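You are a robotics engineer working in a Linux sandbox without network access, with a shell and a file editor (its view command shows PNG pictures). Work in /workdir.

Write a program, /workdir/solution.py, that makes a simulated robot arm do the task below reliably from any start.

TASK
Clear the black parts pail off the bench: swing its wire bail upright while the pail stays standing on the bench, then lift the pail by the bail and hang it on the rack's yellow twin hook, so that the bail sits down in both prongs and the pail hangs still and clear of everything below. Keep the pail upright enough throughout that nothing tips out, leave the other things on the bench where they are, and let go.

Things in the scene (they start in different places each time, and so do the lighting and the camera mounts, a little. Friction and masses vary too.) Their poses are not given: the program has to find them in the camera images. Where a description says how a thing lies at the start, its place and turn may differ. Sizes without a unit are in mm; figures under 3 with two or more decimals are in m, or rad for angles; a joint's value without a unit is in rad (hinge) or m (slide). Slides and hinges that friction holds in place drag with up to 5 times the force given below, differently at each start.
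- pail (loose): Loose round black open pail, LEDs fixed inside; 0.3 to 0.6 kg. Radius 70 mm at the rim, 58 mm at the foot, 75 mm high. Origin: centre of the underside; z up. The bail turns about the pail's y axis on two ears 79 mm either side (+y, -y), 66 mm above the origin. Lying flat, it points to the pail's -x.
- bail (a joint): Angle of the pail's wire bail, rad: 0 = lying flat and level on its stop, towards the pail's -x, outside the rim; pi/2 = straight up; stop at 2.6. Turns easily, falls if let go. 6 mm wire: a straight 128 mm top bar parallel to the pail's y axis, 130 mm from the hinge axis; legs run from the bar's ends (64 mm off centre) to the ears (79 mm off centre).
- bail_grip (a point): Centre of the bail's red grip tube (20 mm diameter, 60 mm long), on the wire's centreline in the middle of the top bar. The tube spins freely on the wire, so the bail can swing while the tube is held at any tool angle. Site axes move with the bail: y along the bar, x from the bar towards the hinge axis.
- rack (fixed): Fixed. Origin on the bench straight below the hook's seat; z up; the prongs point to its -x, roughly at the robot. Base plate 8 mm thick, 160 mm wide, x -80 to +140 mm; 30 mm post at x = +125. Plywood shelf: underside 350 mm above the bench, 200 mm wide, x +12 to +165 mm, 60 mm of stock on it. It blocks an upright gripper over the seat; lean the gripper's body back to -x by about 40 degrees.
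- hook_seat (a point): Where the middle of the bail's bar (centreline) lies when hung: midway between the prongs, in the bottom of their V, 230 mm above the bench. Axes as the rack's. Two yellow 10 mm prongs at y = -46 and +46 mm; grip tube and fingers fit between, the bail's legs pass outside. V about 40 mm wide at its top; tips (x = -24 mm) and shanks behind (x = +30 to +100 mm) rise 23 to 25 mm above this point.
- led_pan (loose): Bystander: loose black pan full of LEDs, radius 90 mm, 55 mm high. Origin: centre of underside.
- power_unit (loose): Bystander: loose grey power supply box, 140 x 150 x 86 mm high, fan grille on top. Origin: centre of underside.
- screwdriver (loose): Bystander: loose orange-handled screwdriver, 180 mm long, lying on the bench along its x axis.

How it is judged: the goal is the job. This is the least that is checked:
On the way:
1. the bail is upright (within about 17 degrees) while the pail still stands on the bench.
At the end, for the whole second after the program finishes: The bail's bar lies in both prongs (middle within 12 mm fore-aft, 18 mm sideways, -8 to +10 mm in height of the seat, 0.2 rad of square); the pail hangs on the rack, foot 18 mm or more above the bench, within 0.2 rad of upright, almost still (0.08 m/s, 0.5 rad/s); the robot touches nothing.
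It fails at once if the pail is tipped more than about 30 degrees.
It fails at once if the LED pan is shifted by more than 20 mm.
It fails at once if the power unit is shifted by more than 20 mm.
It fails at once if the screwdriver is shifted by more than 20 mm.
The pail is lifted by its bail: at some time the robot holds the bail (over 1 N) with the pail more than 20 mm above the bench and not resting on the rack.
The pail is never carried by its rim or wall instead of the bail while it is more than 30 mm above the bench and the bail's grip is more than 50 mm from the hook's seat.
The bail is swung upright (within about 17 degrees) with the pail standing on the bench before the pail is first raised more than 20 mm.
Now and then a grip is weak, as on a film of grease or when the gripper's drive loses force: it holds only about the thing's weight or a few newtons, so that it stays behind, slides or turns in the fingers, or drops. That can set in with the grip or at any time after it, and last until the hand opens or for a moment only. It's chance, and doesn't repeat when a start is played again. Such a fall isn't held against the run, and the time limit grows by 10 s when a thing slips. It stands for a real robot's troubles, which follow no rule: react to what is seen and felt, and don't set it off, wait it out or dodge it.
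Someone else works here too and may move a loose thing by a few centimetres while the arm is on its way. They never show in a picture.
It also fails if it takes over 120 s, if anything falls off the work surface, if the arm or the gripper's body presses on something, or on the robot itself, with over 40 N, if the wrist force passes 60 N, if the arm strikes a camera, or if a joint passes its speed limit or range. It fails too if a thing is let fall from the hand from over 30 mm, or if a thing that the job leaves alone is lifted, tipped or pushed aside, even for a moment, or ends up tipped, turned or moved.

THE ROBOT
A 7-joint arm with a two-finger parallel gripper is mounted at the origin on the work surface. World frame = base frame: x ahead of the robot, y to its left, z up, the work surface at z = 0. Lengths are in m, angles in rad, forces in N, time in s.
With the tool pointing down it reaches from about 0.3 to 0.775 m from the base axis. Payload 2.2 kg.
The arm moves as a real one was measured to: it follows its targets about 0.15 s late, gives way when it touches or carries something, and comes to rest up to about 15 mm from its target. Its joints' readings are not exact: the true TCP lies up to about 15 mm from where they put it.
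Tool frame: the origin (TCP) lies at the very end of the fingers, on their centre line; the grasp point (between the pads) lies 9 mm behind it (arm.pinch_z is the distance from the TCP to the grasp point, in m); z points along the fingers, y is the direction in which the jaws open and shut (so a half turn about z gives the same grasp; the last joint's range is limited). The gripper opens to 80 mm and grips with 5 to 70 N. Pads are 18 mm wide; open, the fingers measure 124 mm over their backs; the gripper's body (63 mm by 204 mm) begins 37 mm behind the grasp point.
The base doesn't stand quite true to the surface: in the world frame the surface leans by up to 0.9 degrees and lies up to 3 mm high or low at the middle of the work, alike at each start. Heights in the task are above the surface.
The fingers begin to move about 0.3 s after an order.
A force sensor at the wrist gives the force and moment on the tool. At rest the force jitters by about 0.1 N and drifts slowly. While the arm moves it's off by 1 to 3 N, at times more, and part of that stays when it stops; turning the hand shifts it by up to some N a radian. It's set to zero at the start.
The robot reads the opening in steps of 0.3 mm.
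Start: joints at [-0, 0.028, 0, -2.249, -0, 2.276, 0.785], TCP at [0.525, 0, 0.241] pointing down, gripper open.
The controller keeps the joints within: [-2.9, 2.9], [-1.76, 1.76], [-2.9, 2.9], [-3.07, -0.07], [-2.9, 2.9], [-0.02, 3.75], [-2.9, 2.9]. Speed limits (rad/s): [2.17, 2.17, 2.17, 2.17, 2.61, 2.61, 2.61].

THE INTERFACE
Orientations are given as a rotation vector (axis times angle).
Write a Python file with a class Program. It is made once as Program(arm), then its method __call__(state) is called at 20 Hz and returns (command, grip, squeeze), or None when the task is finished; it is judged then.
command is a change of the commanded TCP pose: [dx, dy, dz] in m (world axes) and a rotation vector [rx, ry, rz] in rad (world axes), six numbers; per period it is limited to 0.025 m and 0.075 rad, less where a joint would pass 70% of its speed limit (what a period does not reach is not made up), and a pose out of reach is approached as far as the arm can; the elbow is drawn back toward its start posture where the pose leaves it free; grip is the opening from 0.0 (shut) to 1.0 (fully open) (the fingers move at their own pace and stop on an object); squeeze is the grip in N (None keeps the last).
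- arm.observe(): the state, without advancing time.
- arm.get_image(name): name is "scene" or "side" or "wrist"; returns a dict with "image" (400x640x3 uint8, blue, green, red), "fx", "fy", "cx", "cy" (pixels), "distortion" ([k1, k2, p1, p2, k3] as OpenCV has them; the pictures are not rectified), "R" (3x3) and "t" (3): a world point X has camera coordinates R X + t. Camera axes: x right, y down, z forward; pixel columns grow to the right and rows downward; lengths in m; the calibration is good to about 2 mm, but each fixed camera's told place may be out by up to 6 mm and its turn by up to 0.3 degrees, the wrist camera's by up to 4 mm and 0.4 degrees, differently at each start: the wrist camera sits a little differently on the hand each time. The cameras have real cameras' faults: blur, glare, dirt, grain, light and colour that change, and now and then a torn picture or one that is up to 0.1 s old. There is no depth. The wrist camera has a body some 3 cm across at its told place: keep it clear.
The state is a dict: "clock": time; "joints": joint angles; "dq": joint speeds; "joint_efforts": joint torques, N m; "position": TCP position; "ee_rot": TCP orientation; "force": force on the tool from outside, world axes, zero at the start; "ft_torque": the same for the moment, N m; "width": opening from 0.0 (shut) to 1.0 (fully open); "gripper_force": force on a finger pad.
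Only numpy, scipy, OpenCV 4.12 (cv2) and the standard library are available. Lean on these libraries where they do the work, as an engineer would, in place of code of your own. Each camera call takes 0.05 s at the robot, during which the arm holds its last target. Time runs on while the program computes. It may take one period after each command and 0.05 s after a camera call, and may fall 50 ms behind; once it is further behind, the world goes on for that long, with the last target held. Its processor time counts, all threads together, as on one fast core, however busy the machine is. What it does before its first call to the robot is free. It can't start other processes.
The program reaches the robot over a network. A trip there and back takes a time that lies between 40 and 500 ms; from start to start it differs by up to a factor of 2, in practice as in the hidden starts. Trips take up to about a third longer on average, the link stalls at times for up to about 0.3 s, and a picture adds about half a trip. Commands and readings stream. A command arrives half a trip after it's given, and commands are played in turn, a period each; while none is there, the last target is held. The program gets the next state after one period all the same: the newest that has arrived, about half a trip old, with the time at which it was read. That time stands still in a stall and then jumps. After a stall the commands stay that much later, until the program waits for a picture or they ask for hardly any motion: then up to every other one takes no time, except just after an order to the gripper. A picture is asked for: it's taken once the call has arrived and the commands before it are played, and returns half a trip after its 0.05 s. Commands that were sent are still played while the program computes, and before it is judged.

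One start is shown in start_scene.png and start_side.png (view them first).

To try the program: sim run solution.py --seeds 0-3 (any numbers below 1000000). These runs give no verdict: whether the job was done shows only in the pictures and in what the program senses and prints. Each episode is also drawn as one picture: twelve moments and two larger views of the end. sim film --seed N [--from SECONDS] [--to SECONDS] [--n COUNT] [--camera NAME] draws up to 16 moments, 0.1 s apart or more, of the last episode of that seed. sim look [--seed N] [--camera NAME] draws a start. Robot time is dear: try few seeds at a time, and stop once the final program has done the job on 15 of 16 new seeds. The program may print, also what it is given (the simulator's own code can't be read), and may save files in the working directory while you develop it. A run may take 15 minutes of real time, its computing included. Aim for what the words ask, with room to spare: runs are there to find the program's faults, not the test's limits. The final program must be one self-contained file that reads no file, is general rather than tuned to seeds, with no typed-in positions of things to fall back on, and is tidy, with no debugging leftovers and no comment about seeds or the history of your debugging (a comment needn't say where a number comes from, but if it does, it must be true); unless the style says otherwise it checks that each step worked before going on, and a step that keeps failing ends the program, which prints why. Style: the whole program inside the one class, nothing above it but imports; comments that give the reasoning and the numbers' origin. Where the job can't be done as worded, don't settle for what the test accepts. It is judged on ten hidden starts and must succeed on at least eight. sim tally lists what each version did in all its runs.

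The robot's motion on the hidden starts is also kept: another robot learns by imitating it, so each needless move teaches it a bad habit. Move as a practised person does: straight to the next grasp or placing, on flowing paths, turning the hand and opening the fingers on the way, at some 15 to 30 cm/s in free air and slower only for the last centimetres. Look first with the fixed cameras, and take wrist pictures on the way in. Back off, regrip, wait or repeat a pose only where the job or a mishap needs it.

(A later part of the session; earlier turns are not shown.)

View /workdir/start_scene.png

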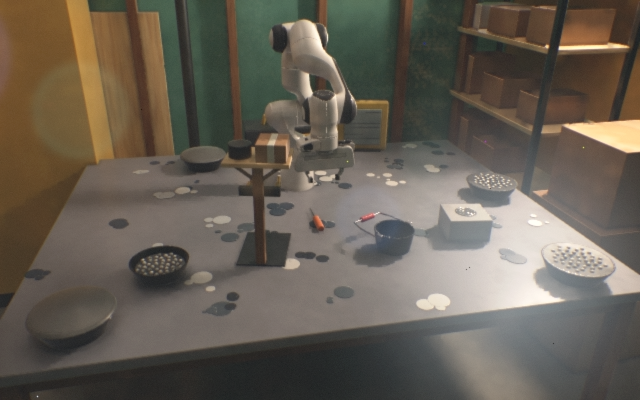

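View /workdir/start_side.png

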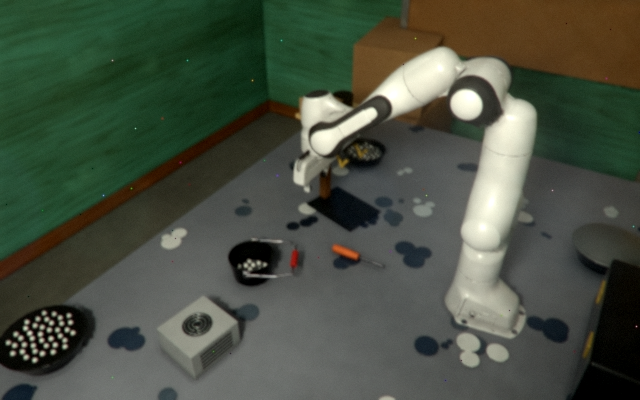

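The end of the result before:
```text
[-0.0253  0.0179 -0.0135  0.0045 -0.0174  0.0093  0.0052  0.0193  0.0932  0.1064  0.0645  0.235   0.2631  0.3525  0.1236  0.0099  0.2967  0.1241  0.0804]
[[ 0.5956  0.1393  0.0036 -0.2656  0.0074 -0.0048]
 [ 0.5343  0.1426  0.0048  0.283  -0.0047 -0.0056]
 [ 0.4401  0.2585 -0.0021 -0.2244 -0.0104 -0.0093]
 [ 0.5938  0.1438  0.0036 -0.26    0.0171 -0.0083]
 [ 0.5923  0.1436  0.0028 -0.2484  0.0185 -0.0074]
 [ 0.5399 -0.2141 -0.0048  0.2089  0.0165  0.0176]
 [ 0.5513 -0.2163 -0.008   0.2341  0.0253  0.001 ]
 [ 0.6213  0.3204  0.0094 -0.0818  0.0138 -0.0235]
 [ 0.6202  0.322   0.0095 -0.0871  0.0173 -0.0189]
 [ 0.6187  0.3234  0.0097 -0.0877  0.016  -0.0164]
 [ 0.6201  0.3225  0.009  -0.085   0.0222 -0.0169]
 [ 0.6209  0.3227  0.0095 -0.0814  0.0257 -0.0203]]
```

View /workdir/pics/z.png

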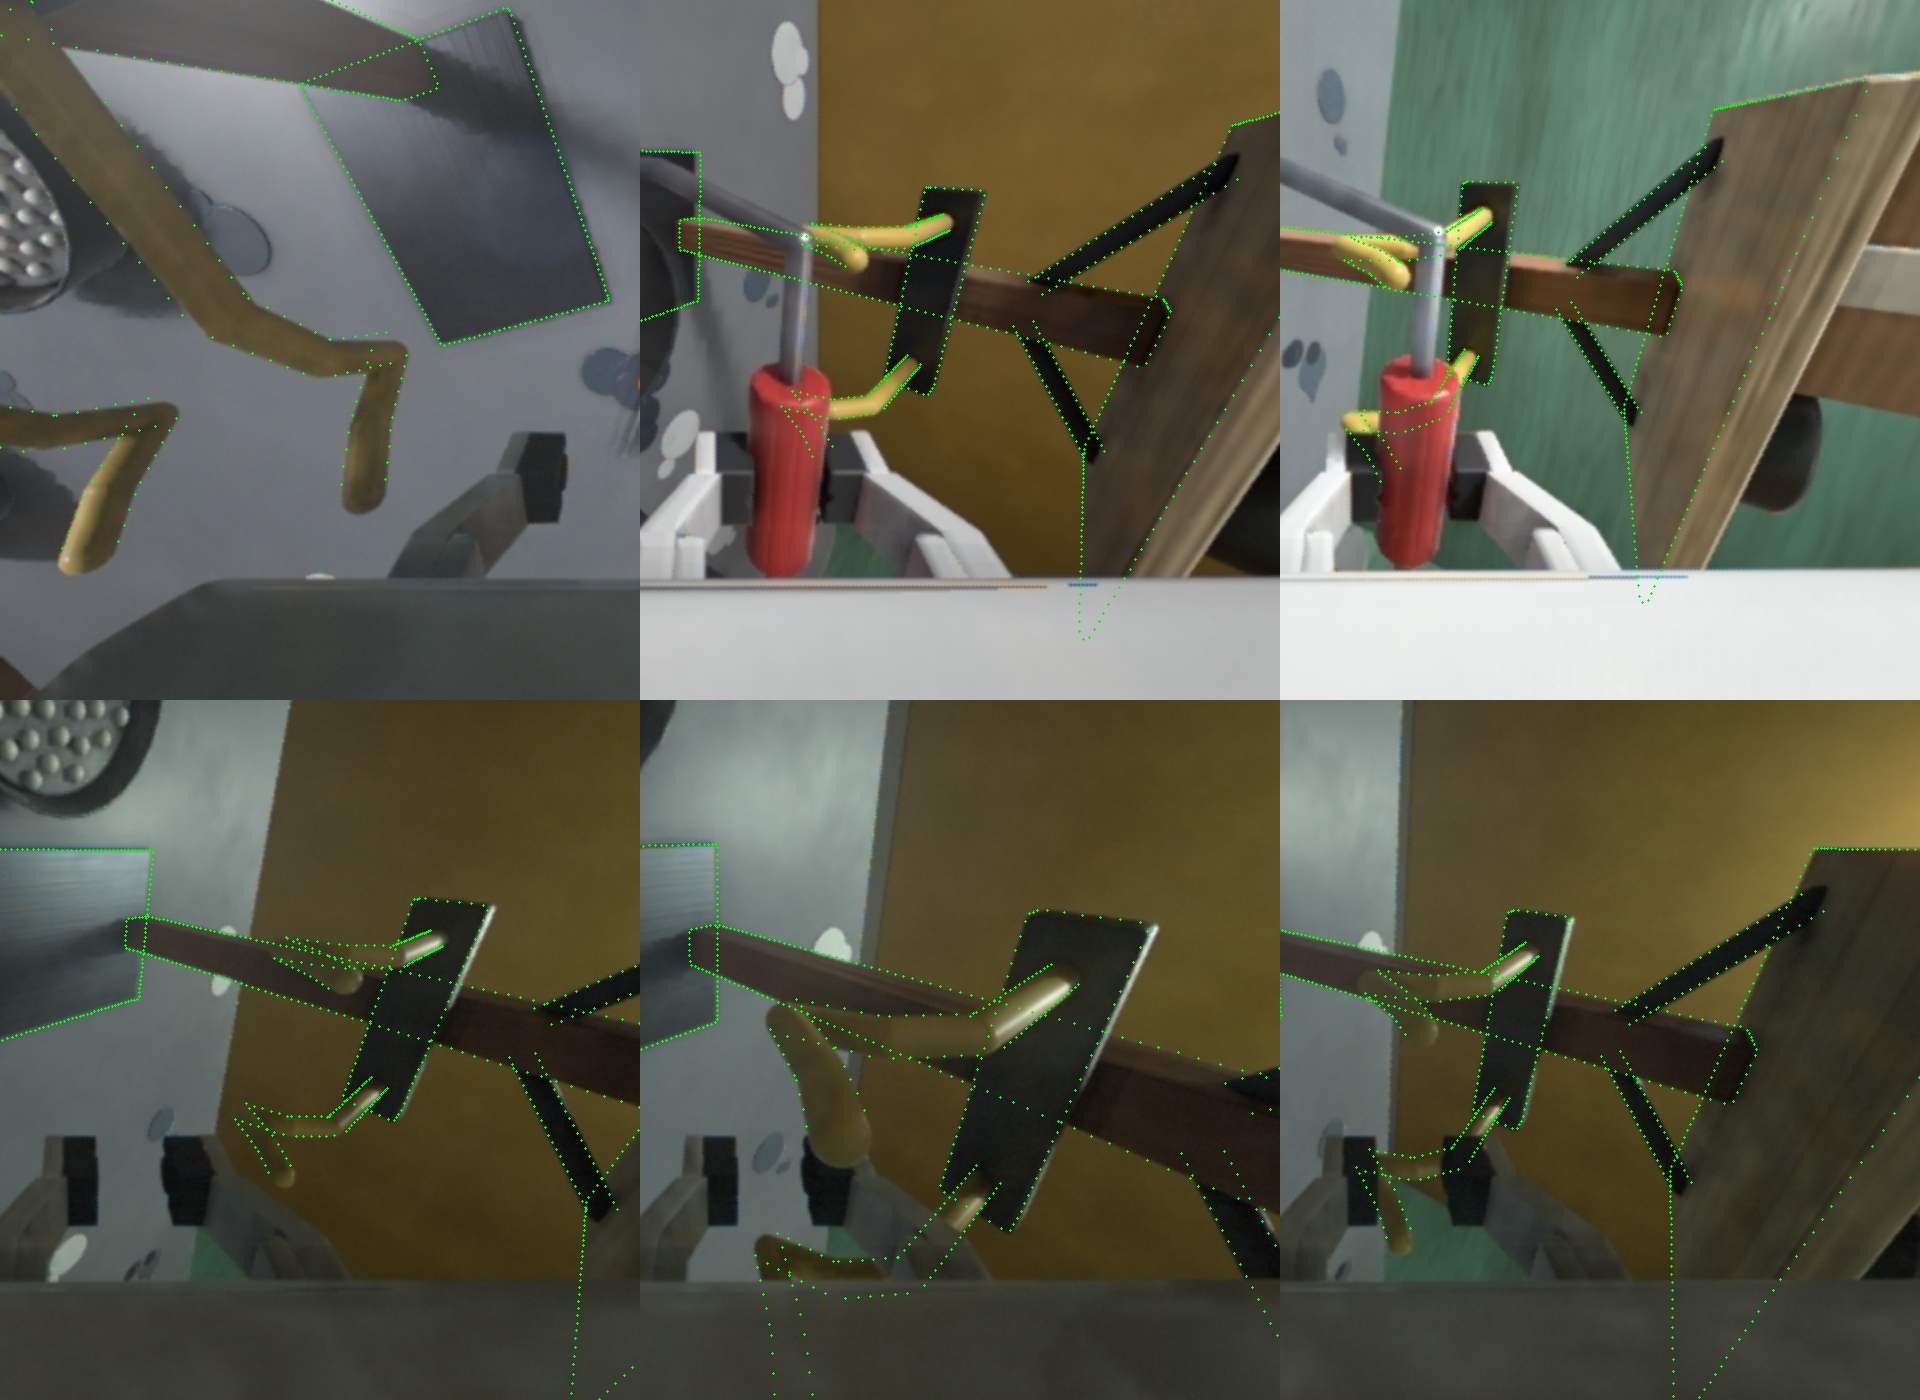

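```bash
cd /workdir; cat > dev/bk.py <<'E'
import numpy as np
from scipy.spatial.transform import Rotation
Q0=np.array([0,.028,0,-2.249,0,2.276,.785])
LO=np.array([-2.9,-1.76,-2.9,-3.07,-2.9,-.02,-2.9]);HI=np.array([2.9,1.76,2.9,-.07,2.9,3.75,2.9])
VM=np.array([2.17]*4+[2.61]*3)*.7*.05
LINKS=[(0,.333,0),(0,0,-1),(0,.316,1),(.0825,0,1),(-.0825,.384,-1),(0,0,1),(.088,.2192,1)]
def fk(q):
    n=len(q);x,y,z=np.tile(np.eye(3)[:,None],(1,n,1));p=np.zeros((n,3));Z=[];P=[]
    q=q-[0,0,0,0,0,0,np.pi/4];C=np.cos(q).T[...,None];S=np.sin(q).T[...,None]
    for (a,d,t),c,s in zip(LINKS,C,S):
        if t: y,z=t*z,-t*y
        p=p+a*x+d*z;x,y=c*x+s*y,c*y-s*x;Z.append(z);P.append(p)
    Z=np.stack(Z,1);J=np.concatenate([np.cross(Z,p[:,None]-np.stack(P,1)),Z],2).transpose(0,2,1)
    return p,np.stack([x,y,z],2),J
def step(q,p,R,pull,lam=1e-5):
    a,B,J=fk(q);e=np.concatenate([p-a,.5*np.cross(B,R,axis=1).sum(2)],1)-(J@pull[...,None])[...,0]
    Jt=J.transpose(0,2,1)
    return pull+(Jt@np.linalg.solve(J@Jt+lam*np.eye(6),e[...,None]))[...,0]
E
cat > dev/id4.py <<'E'
import pickle,numpy as np,glob,sys
from bk import *
from scipy.optimize import least_squares
np.set_printoptions(precision=3,suppress=True,linewidth=220)
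L=[pickle.load(open(f'data/exp_{f}.pkl','rb'))[0] for f in (3013,3014,5530)]
def sim(log,W,hold,mode):
    n=len(W);q=np.tile(Q0,(n,1));pp,RR=log[0][0]['position'],Rotation.from_rotvec(log[0][0]['ee_rot']).as_matrix();Q=[];c=None
    for st,p,R,g,tag in log:
        a,B,J=fk(q);tp=a+p-pp;tR=R@RR.T@B;pp,RR=p,R;k=1
        if hold and c and st['clock']-c>.45: k=int((st['clock']-c)*20)
        c=st['clock']
        for _ in range(k):
            pull=W[:,:7]*(Q0-q)
            if mode==1: pull=W[:,:7]*np.clip(Q0-q,-np.abs(W[:,7:8])*10,np.abs(W[:,7:8])*10)
            d=step(q,tp,tR,pull);d=d+step(q+d,tp,tR,0*q);q=np.clip(q+d/np.maximum(1,np.abs(d/VM).max(1))[:,None],LO,HI)
        Q.append(q)
    return np.array(Q)
M=[np.array([l[0]['joints'] for l in log]) for log in L]
def res(W,hold,mode): return np.concatenate([(sim(log[:500],W,hold,mode)[:-dl]-m[:500][dl:,None]).transpose(1,0,2).reshape(len(W),-1) for log,m,dl in zip(L,M,(12,10,10))],1)
for hold,mode in ((0,0),(1,0),(0,1)):
    def jac(w): r=res(w+np.vstack([np.zeros(8),1e-5*np.eye(8)]),hold,mode);return ((r[1:]-r[0])/1e-5).T
    r=least_squares(lambda w:res(w[None],hold,mode)[0],np.array([0,0.01,.03,0.01,.013,0,0.,.05]),jac,x_scale=.02,max_nfev=12)
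    print(hold,mode,r.x,np.sqrt((r.fun**2).mean()))
    if (hold,mode)==(0,0):
        Q=sim(L[2],r.x[None],0,0)[:,0]
        for i in range(40,900,60):print(Q[i],M[2][i+10])
E
OMP_NUM_THREADS=1 python3 dev/id4.py
```

```text
0 0 [-0.002  0.02   0.03  -0.027  0.012 -0.034 -0.     0.05 ] 0.031042676769304032
[ 0.146 -0.148  0.097 -2.511 -0.363  2.543  0.313] [ 0.138 -0.125  0.105 -2.489 -0.346  2.518  0.333]
[ 0.484  0.146  0.127 -2.221 -1.18   2.672  0.896] [ 0.493  0.141  0.118 -2.231 -1.159  2.668  0.868]
[ 0.596  0.292 -0.081 -1.977 -0.94   2.693  0.611] [ 0.605  0.248 -0.07  -2.033 -0.964  2.67   0.672]
[ 0.724  0.262 -0.19  -2.063 -0.997  2.723  0.711] [ 0.723  0.264 -0.185 -2.058 -0.97   2.703  0.677]
[ 0.786  0.266 -0.257 -2.066 -0.976  2.737  0.7  ] [ 0.79   0.286 -0.26  -2.047 -0.942  2.733  0.663]
[ 0.755  0.395 -0.283 -1.943 -0.894  2.788  0.611] [ 0.774  0.376 -0.288 -1.974 -0.917  2.767  0.654]
[ 0.905  0.241 -0.374 -2.072 -1.243  2.73   0.95 ] [ 0.905  0.267 -0.382 -2.055 -1.221  2.763  0.923]
[ 0.871  0.239 -0.338 -2.07  -1.252  2.723  0.953] [ 0.845  0.275 -0.321 -2.041 -1.231  2.759  0.927]
[ 0.801  0.345 -0.318 -1.973 -1.243  2.772  0.936] [ 0.786  0.318 -0.288 -2.005 -1.287  2.752  0.989]
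[ 0.854  0.304 -0.328 -2.062 -1.354  2.751  1.076] [ 0.814  0.303 -0.287 -2.062 -1.344  2.752  1.051]
[ 0.781  0.458 -0.349 -1.869 -1.191  2.828  0.892] [ 0.739  0.441 -0.283 -1.898 -1.244  2.785  0.951]
[ 0.906  0.249 -0.358 -2.065 -1.552  2.674  1.24 ] [ 0.844  0.263 -0.298 -2.053 -1.543  2.689  1.218]
[ 0.864  0.26  -0.324 -2.047 -1.552  2.676  1.231] [ 0.774  0.302 -0.238 -2.002 -1.545  2.689  1.214]
[ 0.797  0.335 -0.286 -1.982 -1.585  2.701  1.26 ] [ 0.734  0.317 -0.211 -2.002 -1.601  2.671  1.273]
[ 0.838  0.292 -0.282 -2.066 -1.64   2.661  1.342] [ 0.755  0.288 -0.2   -2.063 -1.629  2.672  1.304]
1 0 [-0.001  0.04   0.024  0.044  0.015 -0.003  0.001  0.05 ] 0.033698921529750236
0 1 [-0.002  0.02   0.03  -0.032  0.011 -0.037 -0.     0.171] 0.031089436782343556
```

```bash
cd /workdir; cat > dev/mc2.py <<'E'
import numpy as np,sys,itertools,pickle
from bk import *
from multiprocessing import Pool
np.set_printoptions(precision=2,suppress=True,linewidth=220,threshold=100000)
W=np.array([-.002,.02,.03,-.027,.012,-.034,0]);LEAN=float(sys.argv[1])
C=np.array(list(itertools.product([1,-1],[.15,.5,.85],[.5,1,2],[-.8,-.4,0,.4,.8],[0,.08])))
def rz(a):return Rotation.from_euler('z',a).as_matrix()
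def tool(x,side):
    R=Rotation.from_euler('ZY',np.c_[x[:,3],-x[:,4]]).as_matrix()@np.array([[0,1,0],[1,0,0],[0,0,-1.]]);R[:,:,:2]*=side[:,None,None]
    return x[:,:3]+.008*R[:,:,2],R
def run(seed):
    g=np.random.default_rng(seed);s=g.choice([-1,1])
    while 1:
        a=s*g.uniform(.18,.55);r=g.uniform(.5,.71);rk=np.array([r*np.cos(a),r*np.sin(a),0,g.uniform(-.35,.35)]);info=[r,a,rk[3]-a]
        a=-s*g.uniform(.1,.52);r=g.uniform(.53,.72);pl=np.array([r*np.cos(a),r*np.sin(a),0,g.uniform(-.85,.85)])
        if np.linalg.norm(rk[:2]-pl[:2])>.3:break
    P=lambda o,v:o[:3]+rz(o[3])@np.array(v)
    sm=lambda n:[u-np.sin(2*np.pi*u)/2/np.pi*.6 for u in np.arange(1,n+1)/n]
    side,l1,ex,bu,_=C.T;back=C[:,4];n=len(C);Z=lambda v:np.tile(v,(n,1))
    a=Z([.525,0,.25,0,0]);a[:,3]=-np.pi/2*side;b=Z(np.r_[P(pl,[-.13,0,.136]),pl[3],.1])
    T=[(0,a+u*(b-a)) for u in sm(60)]+[(0,b)]*5;a=b;b=a-[0,0,.07,0,0];T+=[(0,a+u*(b-a)) for u in sm(20)]+[(0,b)]*10
    for u in sm(36):
        x=Z(np.r_[P(pl,[-.13*np.cos(u*1.57),0,.066+.13*np.sin(u*1.57)]),pl[3],0]);x[:,4]=.1+u*(l1-.1);T.append((1,x))
    a=x;b=Z(np.r_[P(rk,[-.075,0,.27]),rk[3],LEAN]);c1=a+[0,0,.12,0,0];c2=Z(np.r_[P(rk,[-.10,-s*.15,.27]),0,0]);c2[:,0]-=back
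    for u in sm(70):
        x=(1-u)**3*a+3*u*(1-u)**2*c1+3*u*u*(1-u)*c2+u**3*b
        x[:,3]=a[:,3]+(b-a)[:,3]*u+bu*np.sin(np.pi*u)**2;w=u*u*(3-2*u);x[:,4]=l1+(LEAN-l1)*w**ex;T.append((2,x))
    T+=[(2,b)]*5
    a=b;b=Z(np.r_[P(rk,[-.02,0,.27]),rk[3],LEAN]);T+=[(3,a+u*(b-a)) for u in sm(20)];a=b;b=Z(np.r_[P(rk,[0,0,.23]),rk[3],LEAN]);T+=[(3,a+u*(b-a)) for u in sm(16)]+[(3,b)]*20
    a=b;b=Z(np.r_[P(rk,[-.06,0,.265]),rk[3],LEAN]);T+=[(4,a+u*(b-a)) for u in sm(20)]
    out=[]
    for w in (W,np.array([0,.03,.04,0,.01,0,0]),np.array([0,.02,.02,0,.016,0,0])):
        q=Z(Q0);sp=np.zeros((n,5));m=np.full(n,9.);el=np.zeros(n)
        for ph,x in T:
            p,R=tool(x,side);d=step(q,p,R,w*(Q0-q));d/=np.maximum(1,np.abs(d).max(1)/.3)[:,None];q=q+d
            sp[:,ph]=np.maximum(sp[:,ph],np.abs(d/VM).max(1));m=np.minimum(m,np.minimum(HI-q,q-LO).min(1));el=np.maximum(el,np.abs(q[:,2]))
        out.append(np.c_[sp[:,1:].max(1),m,el,q])
    return info,np.array(out)
if __name__=='__main__':
  with Pool(4) as p: o=p.map(run,range(100))
  pickle.dump(o,open('data/mc2.pkl','wb'))
  I=np.array([a for a,_ in o]);O=np.array([b for _,b in o])
  sp=O[...,0].max(1);m=O[...,1].min(1);ok=(sp<1.2)&(m>.05)
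  print('any ok',ok.any(1).mean(),'limits only',(m>.05).any(1).mean(), 'left only',ok[:,C[:,0]>0].any(1).mean(),'no bulge',ok[:,C[:,3]==0].any(1).mean())
  cost=np.maximum(sp-.8,0)+10*np.maximum(.2-m,0)+.4*np.abs(C[:,3])+C[:,4];k=cost.argmin(1)
  for i in np.argsort(I[:,2]*np.sign(I[:,1]))[::2]: print(I[i],C[k[i]],'%.2f %.2f n=%d'%(sp[i,k[i]],m[i,k[i]],ok[i].sum()),O[i,0,k[i],3:])
E
time OMP_NUM_THREADS=1 python3 dev/mc2.py 1.03
```

```text
any ok 0.64 limits only 0.85 left only 0.55 no bulge 0.28
[ 0.53 -0.53  0.85] [-1.   0.5  0.5  0.   0. ] 0.78 0.26 n=35 [-0.77 -0.12 -0.08 -2.55  1.45  2.23  0.09]
[ 0.56  0.52 -0.83] [ 1.    0.15  2.   -0.4   0.  ] 1.03 0.29 n=2 [-0.72 -0.82  1.46 -2.58 -0.57  2.91  0.96]
[ 0.57  0.48 -0.8 ] [ 1.    0.15  2.   -0.4   0.  ] 0.86 0.23 n=9 [-0.81 -0.87  1.5  -2.57 -0.43  2.98  0.83]
[ 0.65  0.41 -0.75] [1.  0.5 0.5 0.  0. ] 0.60 0.60 n=60 [ 0.71  0.15 -0.1  -2.21 -1.55  2.38  1.4 ]
[ 0.61  0.39 -0.74] [ 1.    0.15  2.   -0.4   0.  ] 0.93 0.52 n=4 [ 0.54  0.04  0.08 -2.36 -1.59  2.36  1.44]
[ 0.55  0.51 -0.71] [ 1.    0.15  2.   -0.4   0.  ] 0.73 0.19 n=13 [-0.71 -0.88  1.42 -2.68 -0.52  3.11  0.85]
[ 0.66  0.51 -0.7 ] [1.  0.5 0.5 0.  0. ] 0.70 0.63 n=52 [ 0.81  0.16 -0.12 -2.2  -1.59  2.43  1.4 ]
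[ 0.52  0.45 -0.68] [ 1.    0.15  2.   -0.8   0.  ] 1.09 0.12 n=3 [-0.66 -0.91  1.36 -2.78 -0.48  3.16  0.8 ]
[ 0.67  0.5  -0.66] [ 1.    0.15  2.   -0.4   0.  ] 1.02 0.69 n=4 [ 0.73  0.17 -0.07 -2.19 -1.64  2.47  1.4 ]
[ 0.71  0.37 -0.66] [ 1.    0.15  2.   -0.8   0.  ] 1.22 0.66 n=0 [ 0.59  0.25 -0.08 -2.08 -1.61  2.48  1.35]
[ 0.67  0.52 -0.66] [ 1.    0.15  2.   -0.4   0.  ] 0.92 0.61 n=4 [ 0.69  0.17 -0.01 -2.19 -1.65  2.46  1.39]
[ 0.51  0.28 -0.62] [ 1.    0.15  2.   -0.8   0.  ] 1.10 0.21 n=3 [ 0.04 -0.31  0.44 -2.7  -1.67  2.56  1.52]
[ 0.55 -0.5   0.61] [-1.    0.5   2.    0.    0.08] 0.80 0.21 n=63 [-0.29 -0.17 -0.39 -2.58  1.73  2.53  0.06]
[ 0.67  0.29 -0.58] [ 1.   0.5  2.  -0.4  0. ] 0.75 0.68 n=34 [ 0.52  0.15 -0.1  -2.21 -1.75  2.56  1.42]
[ 0.51 -0.42  0.57] [-1.   0.5  0.5  0.   0. ] 0.57 0.22 n=58 [-0.5  -0.28 -0.11 -2.7   1.79  2.52  0.05]
[ 0.69  0.39 -0.56] [ 1.    0.15  2.   -0.8   0.  ] 1.15 0.64 n=2 [ 0.55  0.19 -0.05 -2.15 -1.75  2.57  1.4 ]
[ 0.68 -0.37  0.54] [-1.    0.15  2.    0.4   0.  ] 1.07 0.21 n=4 [-0.55  0.17  0.07 -2.19  1.79  2.59  0.15]
[ 0.51 -0.19  0.53] [-1.   0.5  1.   0.4  0. ] 0.77 0.23 n=39 [-0.24 -0.3  -0.12 -2.72  1.83  2.56  0.04]
[ 0.58  0.39 -0.52] [ 1.    0.15  2.   -0.8   0.  ] 1.27 0.41 n=0 [ 0.33 -0.1   0.19 -2.51 -1.88  2.59  1.53]
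[ 0.65  0.24 -0.51] [ 1.   0.5  2.  -0.4  0. ] 1.05 0.57 n=8 [ 0.38  0.09 -0.04 -2.28 -1.86  2.61  1.47]
[ 0.51  0.37 -0.5 ] [ 1.    0.5   1.   -0.4   0.08] 1.70 0.12 n=0 [-0.81 -0.92  1.66 -2.53  2.3   3.2  -1.83]
[ 0.61  0.43 -0.49] [ 1.   0.5  2.  -0.4  0. ] 1.03 0.23 n=6 [-1.06 -0.84  1.58 -2.62 -0.22  3.44  0.41]
[ 0.54  0.47 -0.48] [ 1.    0.15  2.   -0.4   0.  ] 0.86 0.10 n=5 [-0.77 -0.9   1.39 -2.83 -0.39  3.48  0.57]
[ 0.63 -0.29  0.48] [-1.   0.5  2.   0.4  0. ] 0.78 0.57 n=39 [-0.41  0.02  0.03 -2.37  1.92  2.62  0.06]
[ 0.62  0.45 -0.46] [ 1.   0.5  1.  -0.4  0. ] 0.78 0.51 n=46 [ 0.55 -0.01 -0.01 -2.41 -1.97  2.64  1.53]
[ 0.52  0.34 -0.45] [ 1.    0.15  2.   -0.4   0.  ] 0.90 0.02 n=0 [-0.82 -0.8   1.43 -2.91  0.    3.52  0.19]
[ 0.6   0.38 -0.43] [ 1.    0.15  2.   -0.8   0.08] 0.99 0.14 n=3 [-1.11 -0.86  1.52 -2.66 -0.41  3.54  0.52]
[ 0.52 -0.32  0.4 ] [1.   0.15 2.   0.4  0.  ] 0.96 0.04 n=0 [ 0.87 -0.77 -1.42 -2.92  0.05  3.58 -1.74]
[ 0.64  0.54 -0.39] [ 1.   0.5  2.  -0.4  0. ] 1.16 0.46 n=3 [ 0.51  0.05  0.08 -2.32 -2.07  2.71  1.56]
[ 0.61  0.23 -0.37] [ 1.   0.5  2.  -0.4  0. ] 0.87 0.51 n=11 [ 0.22 -0.04  0.06 -2.43 -2.13  2.72  1.61]
[ 0.52  0.44 -0.35] [ 1.   0.5  2.  -0.4  0. ] 0.69 0.27 n=21 [ 0.45 -0.31  0.05 -2.71 -2.18  2.73  1.67]
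[ 0.71 -0.19  0.34] [-1.    0.15  1.    0.4   0.  ] 1.11 0.21 n=4 [-0.26  0.21  0.06 -2.1   2.08  2.8   0.05]
[ 0.69 -0.26  0.34] [-1.    0.15  2.    0.8   0.  ] 1.06 -0.02 n=0 [-0.34  0.18  0.06 -2.15  2.11  2.8   0.02]
[ 0.62 -0.33  0.33] [-1.   0.5  1.   0.4  0. ] 0.80 0.54 n=23 [-0.37 -0.01  0.01 -2.38  2.19  2.75 -0.06]
[ 0.59  0.28 -0.31] [ 1.   0.5  2.  -0.4  0. ] 1.16 0.50 n=3 [ 0.26 -0.09  0.04 -2.48 -2.26  2.77  1.69]
[ 0.64  0.44 -0.31] [ 1.   0.5  0.5 -0.4  0. ] 0.77 0.34 n=19 [ 0.44  0.06  0.02 -2.3  -2.22  2.79  1.64]
[ 0.66  0.38 -0.28] [ 1.   0.5  2.  -0.4  0. ] 1.28 0.30 n=1 [ 0.21  0.1   0.17 -2.25 -2.26  2.81  1.64]
[ 0.58  0.33 -0.26] [ 1.    0.15  1.   -0.8   0.  ] 1.56 0.42 n=0 [ 0.28 -0.12  0.07 -2.5  -2.37  2.8   1.77]
[ 0.66  0.51 -0.24] [ 1.    0.15  2.   -0.8   0.  ] 1.30 0.49 n=0 [ 0.47  0.09  0.04 -2.24 -2.35  2.85  1.71]
[ 0.53  0.46 -0.24] [ 1.    0.15  2.   -0.4   0.  ] 0.76 -0.13 n=0 [-0.87 -0.62  1.41 -2.93 -0.17  3.8   0.01]
[ 0.58 -0.31  0.22] [-1.    0.15  1.    0.8   0.  ] 1.30 0.15 n=0 [-0.25 -0.12 -0.06 -2.49  2.48  2.84 -0.27]
[ 0.6  -0.46  0.18] [1.   0.15 2.   0.4  0.  ] 0.88 -0.14 n=0 [-0.54  0.13 -0.13 -2.67 -0.53  3.88 -0.57]
[ 0.55  0.5  -0.16] [ 1.   0.5  2.  -0.4  0. ] 1.16 0.16 n=8 [ 0.56 -0.21 -0.08 -2.58 -2.63  2.85  1.93]
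[ 0.62  0.49 -0.16] [ 1.    0.15  0.5  -0.4   0.  ] 0.79 0.21 n=40 [ 0.43 -0.01  0.04 -2.35 -2.63  2.89  1.93]
[ 0.53 -0.42  0.15] [1.   0.15 2.   0.4  0.08] 0.83 -0.23 n=0 [-0.59 -0.02 -0.04 -2.91 -0.43  3.94 -0.67]
[ 0.57  0.45 -0.14] [ 1.    0.15  1.   -0.8   0.  ] 1.54 0.12 n=0 [ 0.45 -0.14 -0.01 -2.49 -2.69  2.87  1.98]
[ 0.57  0.45 -0.12] [ 1.   0.5  1.  -0.4  0. ] 1.24 0.07 n=1 [ 0.47 -0.14 -0.03 -2.5  -2.75  2.88  2.03]
[ 0.65 -0.4   0.12] [1.  0.5 0.5 0.4 0. ] 1.47 -0.11 n=0 [-0.25  0.23 -0.3  -2.53 -0.42  3.82 -0.53]
[ 0.55 -0.29  0.1 ] [-1.   0.5  1.   0.4  0. ] 1.00 0.01 n=0 [-0.33 -0.18  0.05 -2.53  2.81  2.89 -0.51]
[ 0.63 -0.36  0.03] [1.   0.5  0.5  0.8  0.08] 1.58 -0.09 n=0 [-0.28  0.16 -0.13 -2.63 -0.13  3.83 -0.71]

real	0m13.975s
user	0m48.977s
sys	0m0.089s
```

```bash
cd /workdir; cat > dev/mc3.py <<'E'
import numpy as np,sys,time
from bk import *
from multiprocessing import Pool
np.set_printoptions(precision=2,suppress=True,linewidth=220,threshold=100000)
WS=np.array([[-.002,.02,.03,-.027,.012,-.034,0],[0,.03,.04,0,.01,0,0],[0,.02,.02,0,.016,0,0]])*20
PSI=float(sys.argv[1]);SIDES=eval(sys.argv[2]);BULGE=float(sys.argv[3])
def rz(a):return Rotation.from_euler('z',a).as_matrix()
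def tool(x,side,psi):
    cy,sy,cl,sl=np.cos(x[...,3]),np.sin(x[...,3]),np.cos(x[...,4]),np.sin(x[...,4])
    X=np.stack([-sy,cy,0*cy],-1);Z=np.stack([sl*cy,sl*sy,-cl],-1);c,s=np.cos(psi)[:,None],np.sin(psi)[:,None]
    X,Z=(c*X-s*Z)*side[:,None],c*Z+s*X
    return x[...,:3]+.008*Z,np.stack([X,np.cross(Z,X),Z],-1)
ease=lambda u:(lambda u:u*u*(3-2*u))(np.clip(u,0,1))
# side psi l1 l2 l3 u0 du y1 y2 back
LOW=np.array([-1,-PSI,.1,.75,.8,-.3,.3,-BULGE,-BULGE,0]);HIGH=np.array([1,PSI,1.,1.15,1.2,.7,1.,BULGE,BULGE,.12])
def route(C,rk,pl):
    P=lambda o,v:o[:3]+np.array(v)@rz(o[3]).T;n=len(C);side,psi,l1,l2,l3,u0,du,y1,y2,back=C.T;side=np.where(side>0,SIDES[0],SIDES[-1]);l2=np.minimum(l2,l3);l1=np.minimum(l1,l2)
    Z=lambda v:np.tile(v,(n,1));U=lambda k:(np.arange(1,k+1)/k)[:,None,None]
    a=Z([.525,0,.25,0,0]);a[:,3]=-np.pi/2*side;b=Z(np.r_[P(pl,[-.13,0,.136]),pl[3],.1]);T=[a[None],a+U(10)*(b-a)]
    a=b;b=a-[0,0,.07,0,0];T+=[a+U(3)*(b-a),np.tile(b,(2,1,1))]
    u=U(10);x=np.tile(b,(10,1,1));x[...,:3]=P(pl,np.concatenate([-.13*np.cos(u*1.57),0*u,.066+.13*np.sin(u*1.57)],2));x[...,4]=.1+u[...,0]*(l1-.1);T.append(x)
    a=x[-1];b=Z(np.r_[P(rk,[-.08,0,.268]),rk[3],0]);b[:,4]=l2;c1=a+[0,0,.11,0,0];c2=b.copy();c2[:,:2]+=.35*(a-b)[:,:2];c2[:,:2]-=back[:,None]*rz(rk[3])[:2,0]
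    c1[:,3]=a[:,3]+(b-a)[:,3]/3+y1;c2[:,3]=a[:,3]+(b-a)[:,3]*2/3+y2
    u=U(36);x=(1-u)**3*a+3*u*(1-u)**2*c1+3*u*u*(1-u)*c2+u**3*b
    f=lambda u:ease((u-u0)/du);x[...,4]=l1+(l2-l1)*(f(u[...,0])-f(0))/np.maximum(f(1)-f(0),1e-6);T+=[x,np.tile(x[-1],(2,1,1))]
    a=x[-1];b=Z(np.r_[P(rk,[-.02,0,.265]),rk[3],0]);b[:,4]=l3;T.append(a+U(6)*(b-a));a=b;b=a.copy();b[:,:3]=P(rk,[0,0,.23]);T+=[a+U(3)*(b-a),np.tile(b,(3,1,1))]
    a=b;b=a.copy();b[:,:3]=P(rk,[-.06,0,.265]);b[:,4]=l2;T.append(a+U(5)*(b-a))
    return np.concatenate(T),side,psi
BALLS=np.array([[0,.075,-.075,.04],[0,-.075,-.075,.04],[.084,-.018,-.092,.025],[0,0,-.16,.065]])
BOX=np.array([[[.012,-.1,.35],[.165,.1,.425]],[[-.03,-.052,.21],[.14,.052,.255]]])
def cost(C,rk,pl,ws):
    X,side,psi=route(C,rk,pl);p,R=tool(X,side,psi);n=len(C)
    pts=np.concatenate([p[26:62,:,None]+np.einsum('tnij,bj->tnbi',R[26:62],BALLS[:,:3])]+[(X[26:62,:,:3]+k*.07*np.stack([-np.sin(X[26:62,:,3]),np.cos(X[26:62,:,3]),0*X[26:62,:,3]],-1)-[0,0,.015])[:,:,None] for k in(-1,0,1)],2)
    pts=(pts-rk[:3])@rz(rk[3]);rad=np.r_[BALLS[:,3],.015,.015,.015]
    gap=np.min([np.linalg.norm(pts-np.clip(pts,*b),axis=-1)-rad for b in BOX],0).min((0,2))
    D=np.diff(X,axis=0);dt0=np.maximum(np.linalg.norm(D[...,:3],axis=-1)/.2,np.linalg.norm(D[...,3:],axis=-1)/1.);dt0=np.where(dt0<1e-6,.4,dt0*1.2)
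    k=len(ws);w=np.repeat(ws,n,0);q=np.tile(Q0,(k*n,1));m=np.full(k*n,9.);T=np.zeros(k*n);pk=T.copy()
    for i in range(1,len(X)):
        dt=np.tile(dt0[i-1],k);d=step(q,np.tile(p[i],(k,1)),np.tile(R[i],(k,1,1)),w*dt[:,None]*(Q0-q));d/=np.maximum(1,np.abs(d).max(1)/.5)[:,None];q=q+d
        need=np.abs(d/VM).max(1)*.05/.7;T+=np.maximum(dt,need);pk=np.maximum(pk,need/dt*(i>10));m=np.minimum(m,np.minimum(HI-q,q-LO).min(1))
    m=m.reshape(k,n).min(0);T=T.reshape(k,n).max(0);pk=pk.reshape(k,n).max(0);eff=C[:,4]-.35*np.abs(psi)
    extra=np.abs(D[25:61,:,3]).sum(0)-np.abs(D[25:61,:,3].sum(0))
    c=T+60*np.maximum(.05-m,0)+3*np.maximum(.2-m,0)+25*np.maximum(1.08-eff,0)+2*extra+3*np.abs(psi)+300*np.maximum(.02-gap,0)+1.5*np.maximum(pk-1,0)+np.ptp(q.reshape(k,n,7),axis=0).max(1)
    return c,np.c_[eff*57.3,m,T,pk,extra,gap*1000,q[:n]]
def run(seed):
    g=np.random.default_rng(seed);s=g.choice([-1,1])
    while 1:
        a=s*g.uniform(.18,.55);r=g.uniform(.5,.71);rk=np.array([r*np.cos(a),r*np.sin(a),0,g.uniform(-.35,.35)]);info=[r,a,rk[3]-a]
        a=-s*g.uniform(.1,.52);r=g.uniform(.53,.72);pl=np.array([r*np.cos(a),r*np.sin(a),0,g.uniform(-.85,.85)])
        if np.linalg.norm(rk[:2]-pl[:2])>.3:break
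    t=time.process_time();C=g.uniform(LOW,HIGH,(600,10));c,_=cost(C,rk,pl,WS[:1]);C=C[np.argsort(c)[:25]]
    for sg in (.15,.1,.06):
        C=np.vstack([C,np.clip(np.repeat(C,max(1,100//len(C)),0)+g.normal(size=(100,10))*(HIGH-LOW)*sg*(np.arange(10)>0),LOW,HIGH)])
        c,o=cost(C,rk,pl,WS);k=np.argsort(c)[:10];C=C[k]
    return np.r_[info,pl[3]-a,C[0],o[k[0]],time.process_time()-t]
if __name__=='__main__':
  with Pool(4) as p: o=np.array(p.map(run,range(100)))
  print(sys.argv,'lean pct',np.percentile(o[:,14],[0,5,10,25,50]),'margin<.03',(o[:,15]<.03).mean(),'T',o[:,16].mean(),'pk',np.percentile(o[:,17],[50,90]),'extra',np.percentile(o[:,18],[50,90]),'cpu',o[:,-1].mean())
  if len(sys.argv)>4:
    for r in o[np.argsort(o[:,2])[::3]]: print(r[:4],r[4:14],r[14:20],r[20:-1])
E
export OMP_NUM_THREADS=1; python3 dev/mc3.py 0 [1] 0.3;python3 dev/mc3.py 0 [1] 1.3; python3 dev/mc3.py 0 [1,-1] 1.3 v; python3 dev/mc3.py 0.25 [1] 1.3;python3 dev/mc3.py 0.25 [1,-1] 1.3
```

```text
['dev/mc3.py', '0', '[1]', '0.3'] lean pct [46.52 52.97 57.84 61.38 62.59] margin<.03 0.0 T 10.62228198940675 pk [1.11 1.92] extra [0.   0.13] cpu 0.29345715519000004
['dev/mc3.py', '0', '[1]', '1.3'] lean pct [50.03 55.72 58.61 61.66 62.33] margin<.03 0.0 T 10.68402646698525 pk [1.2  1.84] extra [0.11 0.66] cpu 0.2854947926
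['dev/mc3.py', '0', '[1,-1]', '1.3', 'v'] lean pct [51.99 57.59 60.08 61.41 62.66] margin<.03 0.0 T 10.420669902733504 pk [1.23 1.84] extra [0.08 0.57] cpu 0.27864493388
[ 0.66  0.51 -0.83  0.76] [ 0.28  0.    0.53  1.06  1.2   0.29  0.79 -0.46 -0.    0.12] [68.76  0.39 11.38  1.3   0.   25.37] [-1.1  -0.93  1.71 -2.27 -0.29  2.92  0.74]
[ 0.57  0.48 -0.8   0.71] [ 0.46  0.    0.66  0.87  1.08  0.31  0.74 -0.36  0.19  0.12] [61.93  0.21 11.02  1.03  0.   27.86] [-0.81 -0.8   1.53 -2.56  0.01  2.92  0.39]
[ 0.7   0.44 -0.74  0.35] [ 0.84  0.    0.56  0.83  1.16  0.54  0.37 -0.28  0.14  0.11] [66.62  0.61 11.16  1.12  0.02 20.52] [ 0.57  0.25  0.01 -2.05 -1.25  2.49  1.08]
[ 0.55  0.51 -0.71  0.12] [ 0.21  0.    0.29  1.01  1.14  0.46  0.96  0.12 -0.01  0.1 ] [65.35  0.17 10.59  0.98  0.   20.32] [-0.71 -0.86  1.42 -2.68 -0.43  3.11  0.75]
[ 0.55  0.5  -0.69  0.65] [ 0.75  0.    0.27  0.95  1.09  0.32  0.52 -0.48  0.3   0.11] [62.18  0.11 11.38  1.3   0.02 -1.36] [-0.68 -0.84  1.46 -2.72 -0.03  3.11  0.39]
[ 0.53  0.47 -0.66  0.17] [ 0.16  0.    0.29  0.8   1.16  0.34  0.5  -0.23  0.76  0.12] [66.19  0.08 11.25  1.43  0.61  8.65] [-0.57 -0.67  1.29 -2.75 -0.05  3.03  0.27]
[ 0.61  0.48 -0.63 -0.03] [0.06 0.   0.97 0.77 1.08 0.57 0.32 0.38 0.2  0.11] [62.14  0.22  9.96  1.23  0.44 23.32] [-0.95 -0.56  1.56 -2.5  -0.14  3.02  0.26]
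[ 0.52  0.49 -0.57 -0.66] [0.21 0.   0.9  1.03 1.09 0.17 0.66 0.25 0.83 0.11] [62.53  0.23  9.08  1.34  0.39 21.31] [ 0.59 -0.25  0.08 -2.67 -1.79  2.51  1.52]
[ 0.58  0.39 -0.52  1.18] [ 0.12  0.    0.59  0.78  1.2   0.31  0.93 -0.32  0.07  0.12] [68.76  0.08 12.23  1.4   0.   20.22] [-0.89 -0.54  1.45 -2.65  0.05  3.15 -0.02]
[ 0.67  0.26 -0.5   0.64] [ 0.6   0.    0.21  0.82  1.08  0.37  0.95 -0.23 -0.24  0.05] [62.16  0.48 10.46  1.41  0.02 25.36] [ 0.24  0.14  0.06 -2.2  -1.45  2.74  1.04]
[ 0.54  0.47 -0.48  0.35] [ 0.27  0.    0.27  0.97  1.12  0.42  0.61 -0.21 -0.36  0.1 ] [64.34  0.08 10.31  1.13  0.37 20.39] [-0.74 -0.8   1.35 -2.83 -0.36  3.42  0.47]
[ 0.52  0.34 -0.45  1.  ] [ 0.77  0.    0.55  0.98  1.05  0.7   0.68  0.62 -0.65  0.09] [60.1   0.06 10.81  1.22  0.25 23.24] [-0.78 -0.71  1.4  -2.9   0.12  3.47  0.03]
[ 0.6   0.35 -0.37  0.01] [ 0.16  0.    0.41  1.06  1.18  0.03  1.   -0.56  0.    0.07] [67.49  0.48 10.65  1.25  0.25 20.64] [ 0.36 -0.07  0.06 -2.47 -2.17  2.69  1.66]
[ 0.57  0.55 -0.34  0.36] [-0.11  0.    0.78  0.94  1.06  0.7   0.31  0.03 -0.45  0.02] [60.73  0.26 11.27  1.59  0.07 22.9 ] [-0.79 -0.77  1.64 -2.43  2.29  3.07  1.03]
[ 0.59  0.28 -0.31  0.12] [ 0.02  0.    0.45  1.01  1.12  0.3   0.77 -0.21 -0.73  0.12] [63.9   0.41 10.7   0.88  0.36 21.54] [ 0.11 -0.09  0.19 -2.47 -2.24  2.8   1.68]
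[ 0.66  0.38 -0.28  0.23] [ 0.39  0.    0.39  1.    1.08  0.33  1.   -0.13 -0.68  0.06] [62.01  0.31  9.99  1.46  0.6  35.  ] [ 0.1   0.1   0.27 -2.24 -2.21  2.83  1.58]
[ 0.53  0.46 -0.24  0.48] [-0.37  0.    0.75  0.86  1.06  0.07  0.73  0.1  -0.14  0.11] [60.56  0.05 10.65  1.38  0.   35.  ] [-0.64 -0.51  1.38 -2.53  2.41  3.13  0.63]
[ 0.66  0.38 -0.16  0.82] [ 0.56  0.    0.44  0.97  1.12  0.35  1.   -0.36 -0.8   0.06] [64.08  0.2  11.24  1.55  0.68 34.59] [ 0.17  0.12  0.17 -2.18 -2.45  2.98  1.72]
[ 0.57  0.45 -0.14  0.69] [-0.04  0.    0.79  0.87  1.05  0.65  0.85  0.44 -0.42  0.11] [60.1   0.06  9.39  1.31  0.32 35.  ] [-0.85 -0.46  1.49 -2.44  2.39  3.05  0.52]
[ 0.51  0.27 -0.12  0.67] [-0.02  0.    0.73  0.84  1.05  0.53  0.75  0.27 -0.68  0.12] [60.39  0.05 10.5   1.9   0.54 35.  ] [-0.64 -0.42  1.14 -2.59  2.39  3.09  0.46]
[ 0.63 -0.36  0.03 -0.89] [ 0.78  0.    0.14  0.93  0.92 -0.28  1.    1.2   0.32  0.07] [52.46  0.1   9.8   0.9   0.75 22.38] [-0.33  0.1  -0.08 -2.62 -0.15  3.64 -0.7 ]
[ 0.65 -0.4   0.12 -0.5 ] [0.47 0.   0.73 0.82 0.92 0.3  0.34 0.29 0.59 0.01] [52.46  0.1  10.5   0.96  0.51 19.2 ] [-0.49  0.13 -0.11 -2.44 -0.8   3.47 -0.22]
[ 0.53 -0.3   0.17 -1.32] [0.41 0.   0.71 0.89 1.04 0.49 0.87 1.12 0.3  0.12] [59.77  0.05 11.69  1.29  0.36 35.  ] [ 0.76 -0.51 -1.3  -2.55 -2.49  3.06  1.1 ]
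[ 0.58 -0.31  0.22 -0.22] [-0.09  0.    0.37  0.88  1.07  0.    0.92  0.72  0.3   0.04] [61.42  0.12 10.6   1.33  0.52 18.86] [-0.19 -0.1  -0.06 -2.44  2.2   3.    0.05]
[ 0.55 -0.38  0.27  0.28] [-0.84  0.    0.59  0.91  1.07  0.1   0.71  0.5  -0.45  0.09] [61.38  0.36  9.35  1.29  0.16 26.15] [-0.43 -0.18  0.08 -2.55  2.16  2.91  0.05]
[ 0.69 -0.26  0.34 -0.35] [ 0.86  0.    0.68  0.75  1.13  0.18  0.97  0.68 -0.38  0.05] [65.03  0.05 10.65  2.    0.48 35.  ] [-1.45  0.43  1.09 -2.31 -0.37  3.18 -1.01]
[ 0.65 -0.27  0.37  0.08] [-0.46  0.    0.5   0.92  1.08  0.35  1.    0.23  0.42  0.  ] [61.76  0.27  9.94  0.86  0.08 22.84] [-0.15  0.08 -0.12 -2.27  1.89  2.83  0.22]
[ 0.52 -0.37  0.43  0.15] [-0.18  0.    0.52  0.92  1.11  0.13  0.44  0.56  0.13  0.07] [ 63.41   0.3    9.64   1.88   0.4  -15.77] [-0.41 -0.3  -0.02 -2.69  1.87  2.76  0.16]
[ 0.63 -0.29  0.48  0.21] [-0.71  0.    0.48  0.97  1.09  0.15  0.84  0.61 -0.44  0.12] [62.17  0.57 10.02  0.93  0.32 21.28] [-0.36  0.02 -0.   -2.36  1.84  2.67  0.15]
[ 0.64 -0.37  0.49 -1.18] [0.85 0.   0.58 0.98 1.09 0.44 0.79 0.08 0.5  0.12] [62.38  0.23 10.6   1.41  0.05 35.  ] [ 1.24 -0.74 -1.68 -2.51  0.14  3.36 -1.83]
[ 0.68 -0.37  0.54 -0.22] [-0.29  0.    0.41  0.88  1.13  0.55  1.    0.19 -0.03  0.11] [64.73  0.16 10.44  1.15  0.06 23.26] [-0.43  0.16 -0.01 -2.17  1.54  2.68  0.41]
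[ 0.51 -0.42  0.57  0.58] [-0.25  0.    0.84  1.05  1.19  0.43  0.67 -0.15 -0.86  0.12] [68.09  0.23  9.19  1.05  0.43  5.02] [-0.59 -0.28 -0.03 -2.71  1.81  2.49  0.03]
[ 0.64 -0.47  0.61  0.56] [-0.9   0.    0.66  1.07  1.12  0.44  1.    0.28 -0.87  0.12] [64.36  0.59  9.98  0.85  0.34 20.89] [-0.63  0.08  0.   -2.31  1.78  2.46  0.07]
[ 0.53 -0.53  0.85  0.33] [-0.8   0.    0.69  1.04  1.1   0.29  0.81  0.11 -1.16  0.12] [63.29  0.29  9.94  1.34  0.83 -1.68] [-0.79 -0.12 -0.06 -2.55  1.47  2.22  0.07]
['dev/mc3.py', '0.25', '[1]', '1.3'] lean pct [54.02 58.66 60.57 62.03 63.06] margin<.03 0.0 T 10.644264875952551 pk [1.14 1.67] extra [0.05 0.51] cpu 0.26870871175000005
['dev/mc3.py', '0.25', '[1,-1]', '1.3'] lean pct [55.38 58.79 61.11 62.05 62.98] margin<.03 0.01 T 10.390278276572321 pk [1.07 1.44] extra [0.08 0.52] cpu 0.26006570693000003
```

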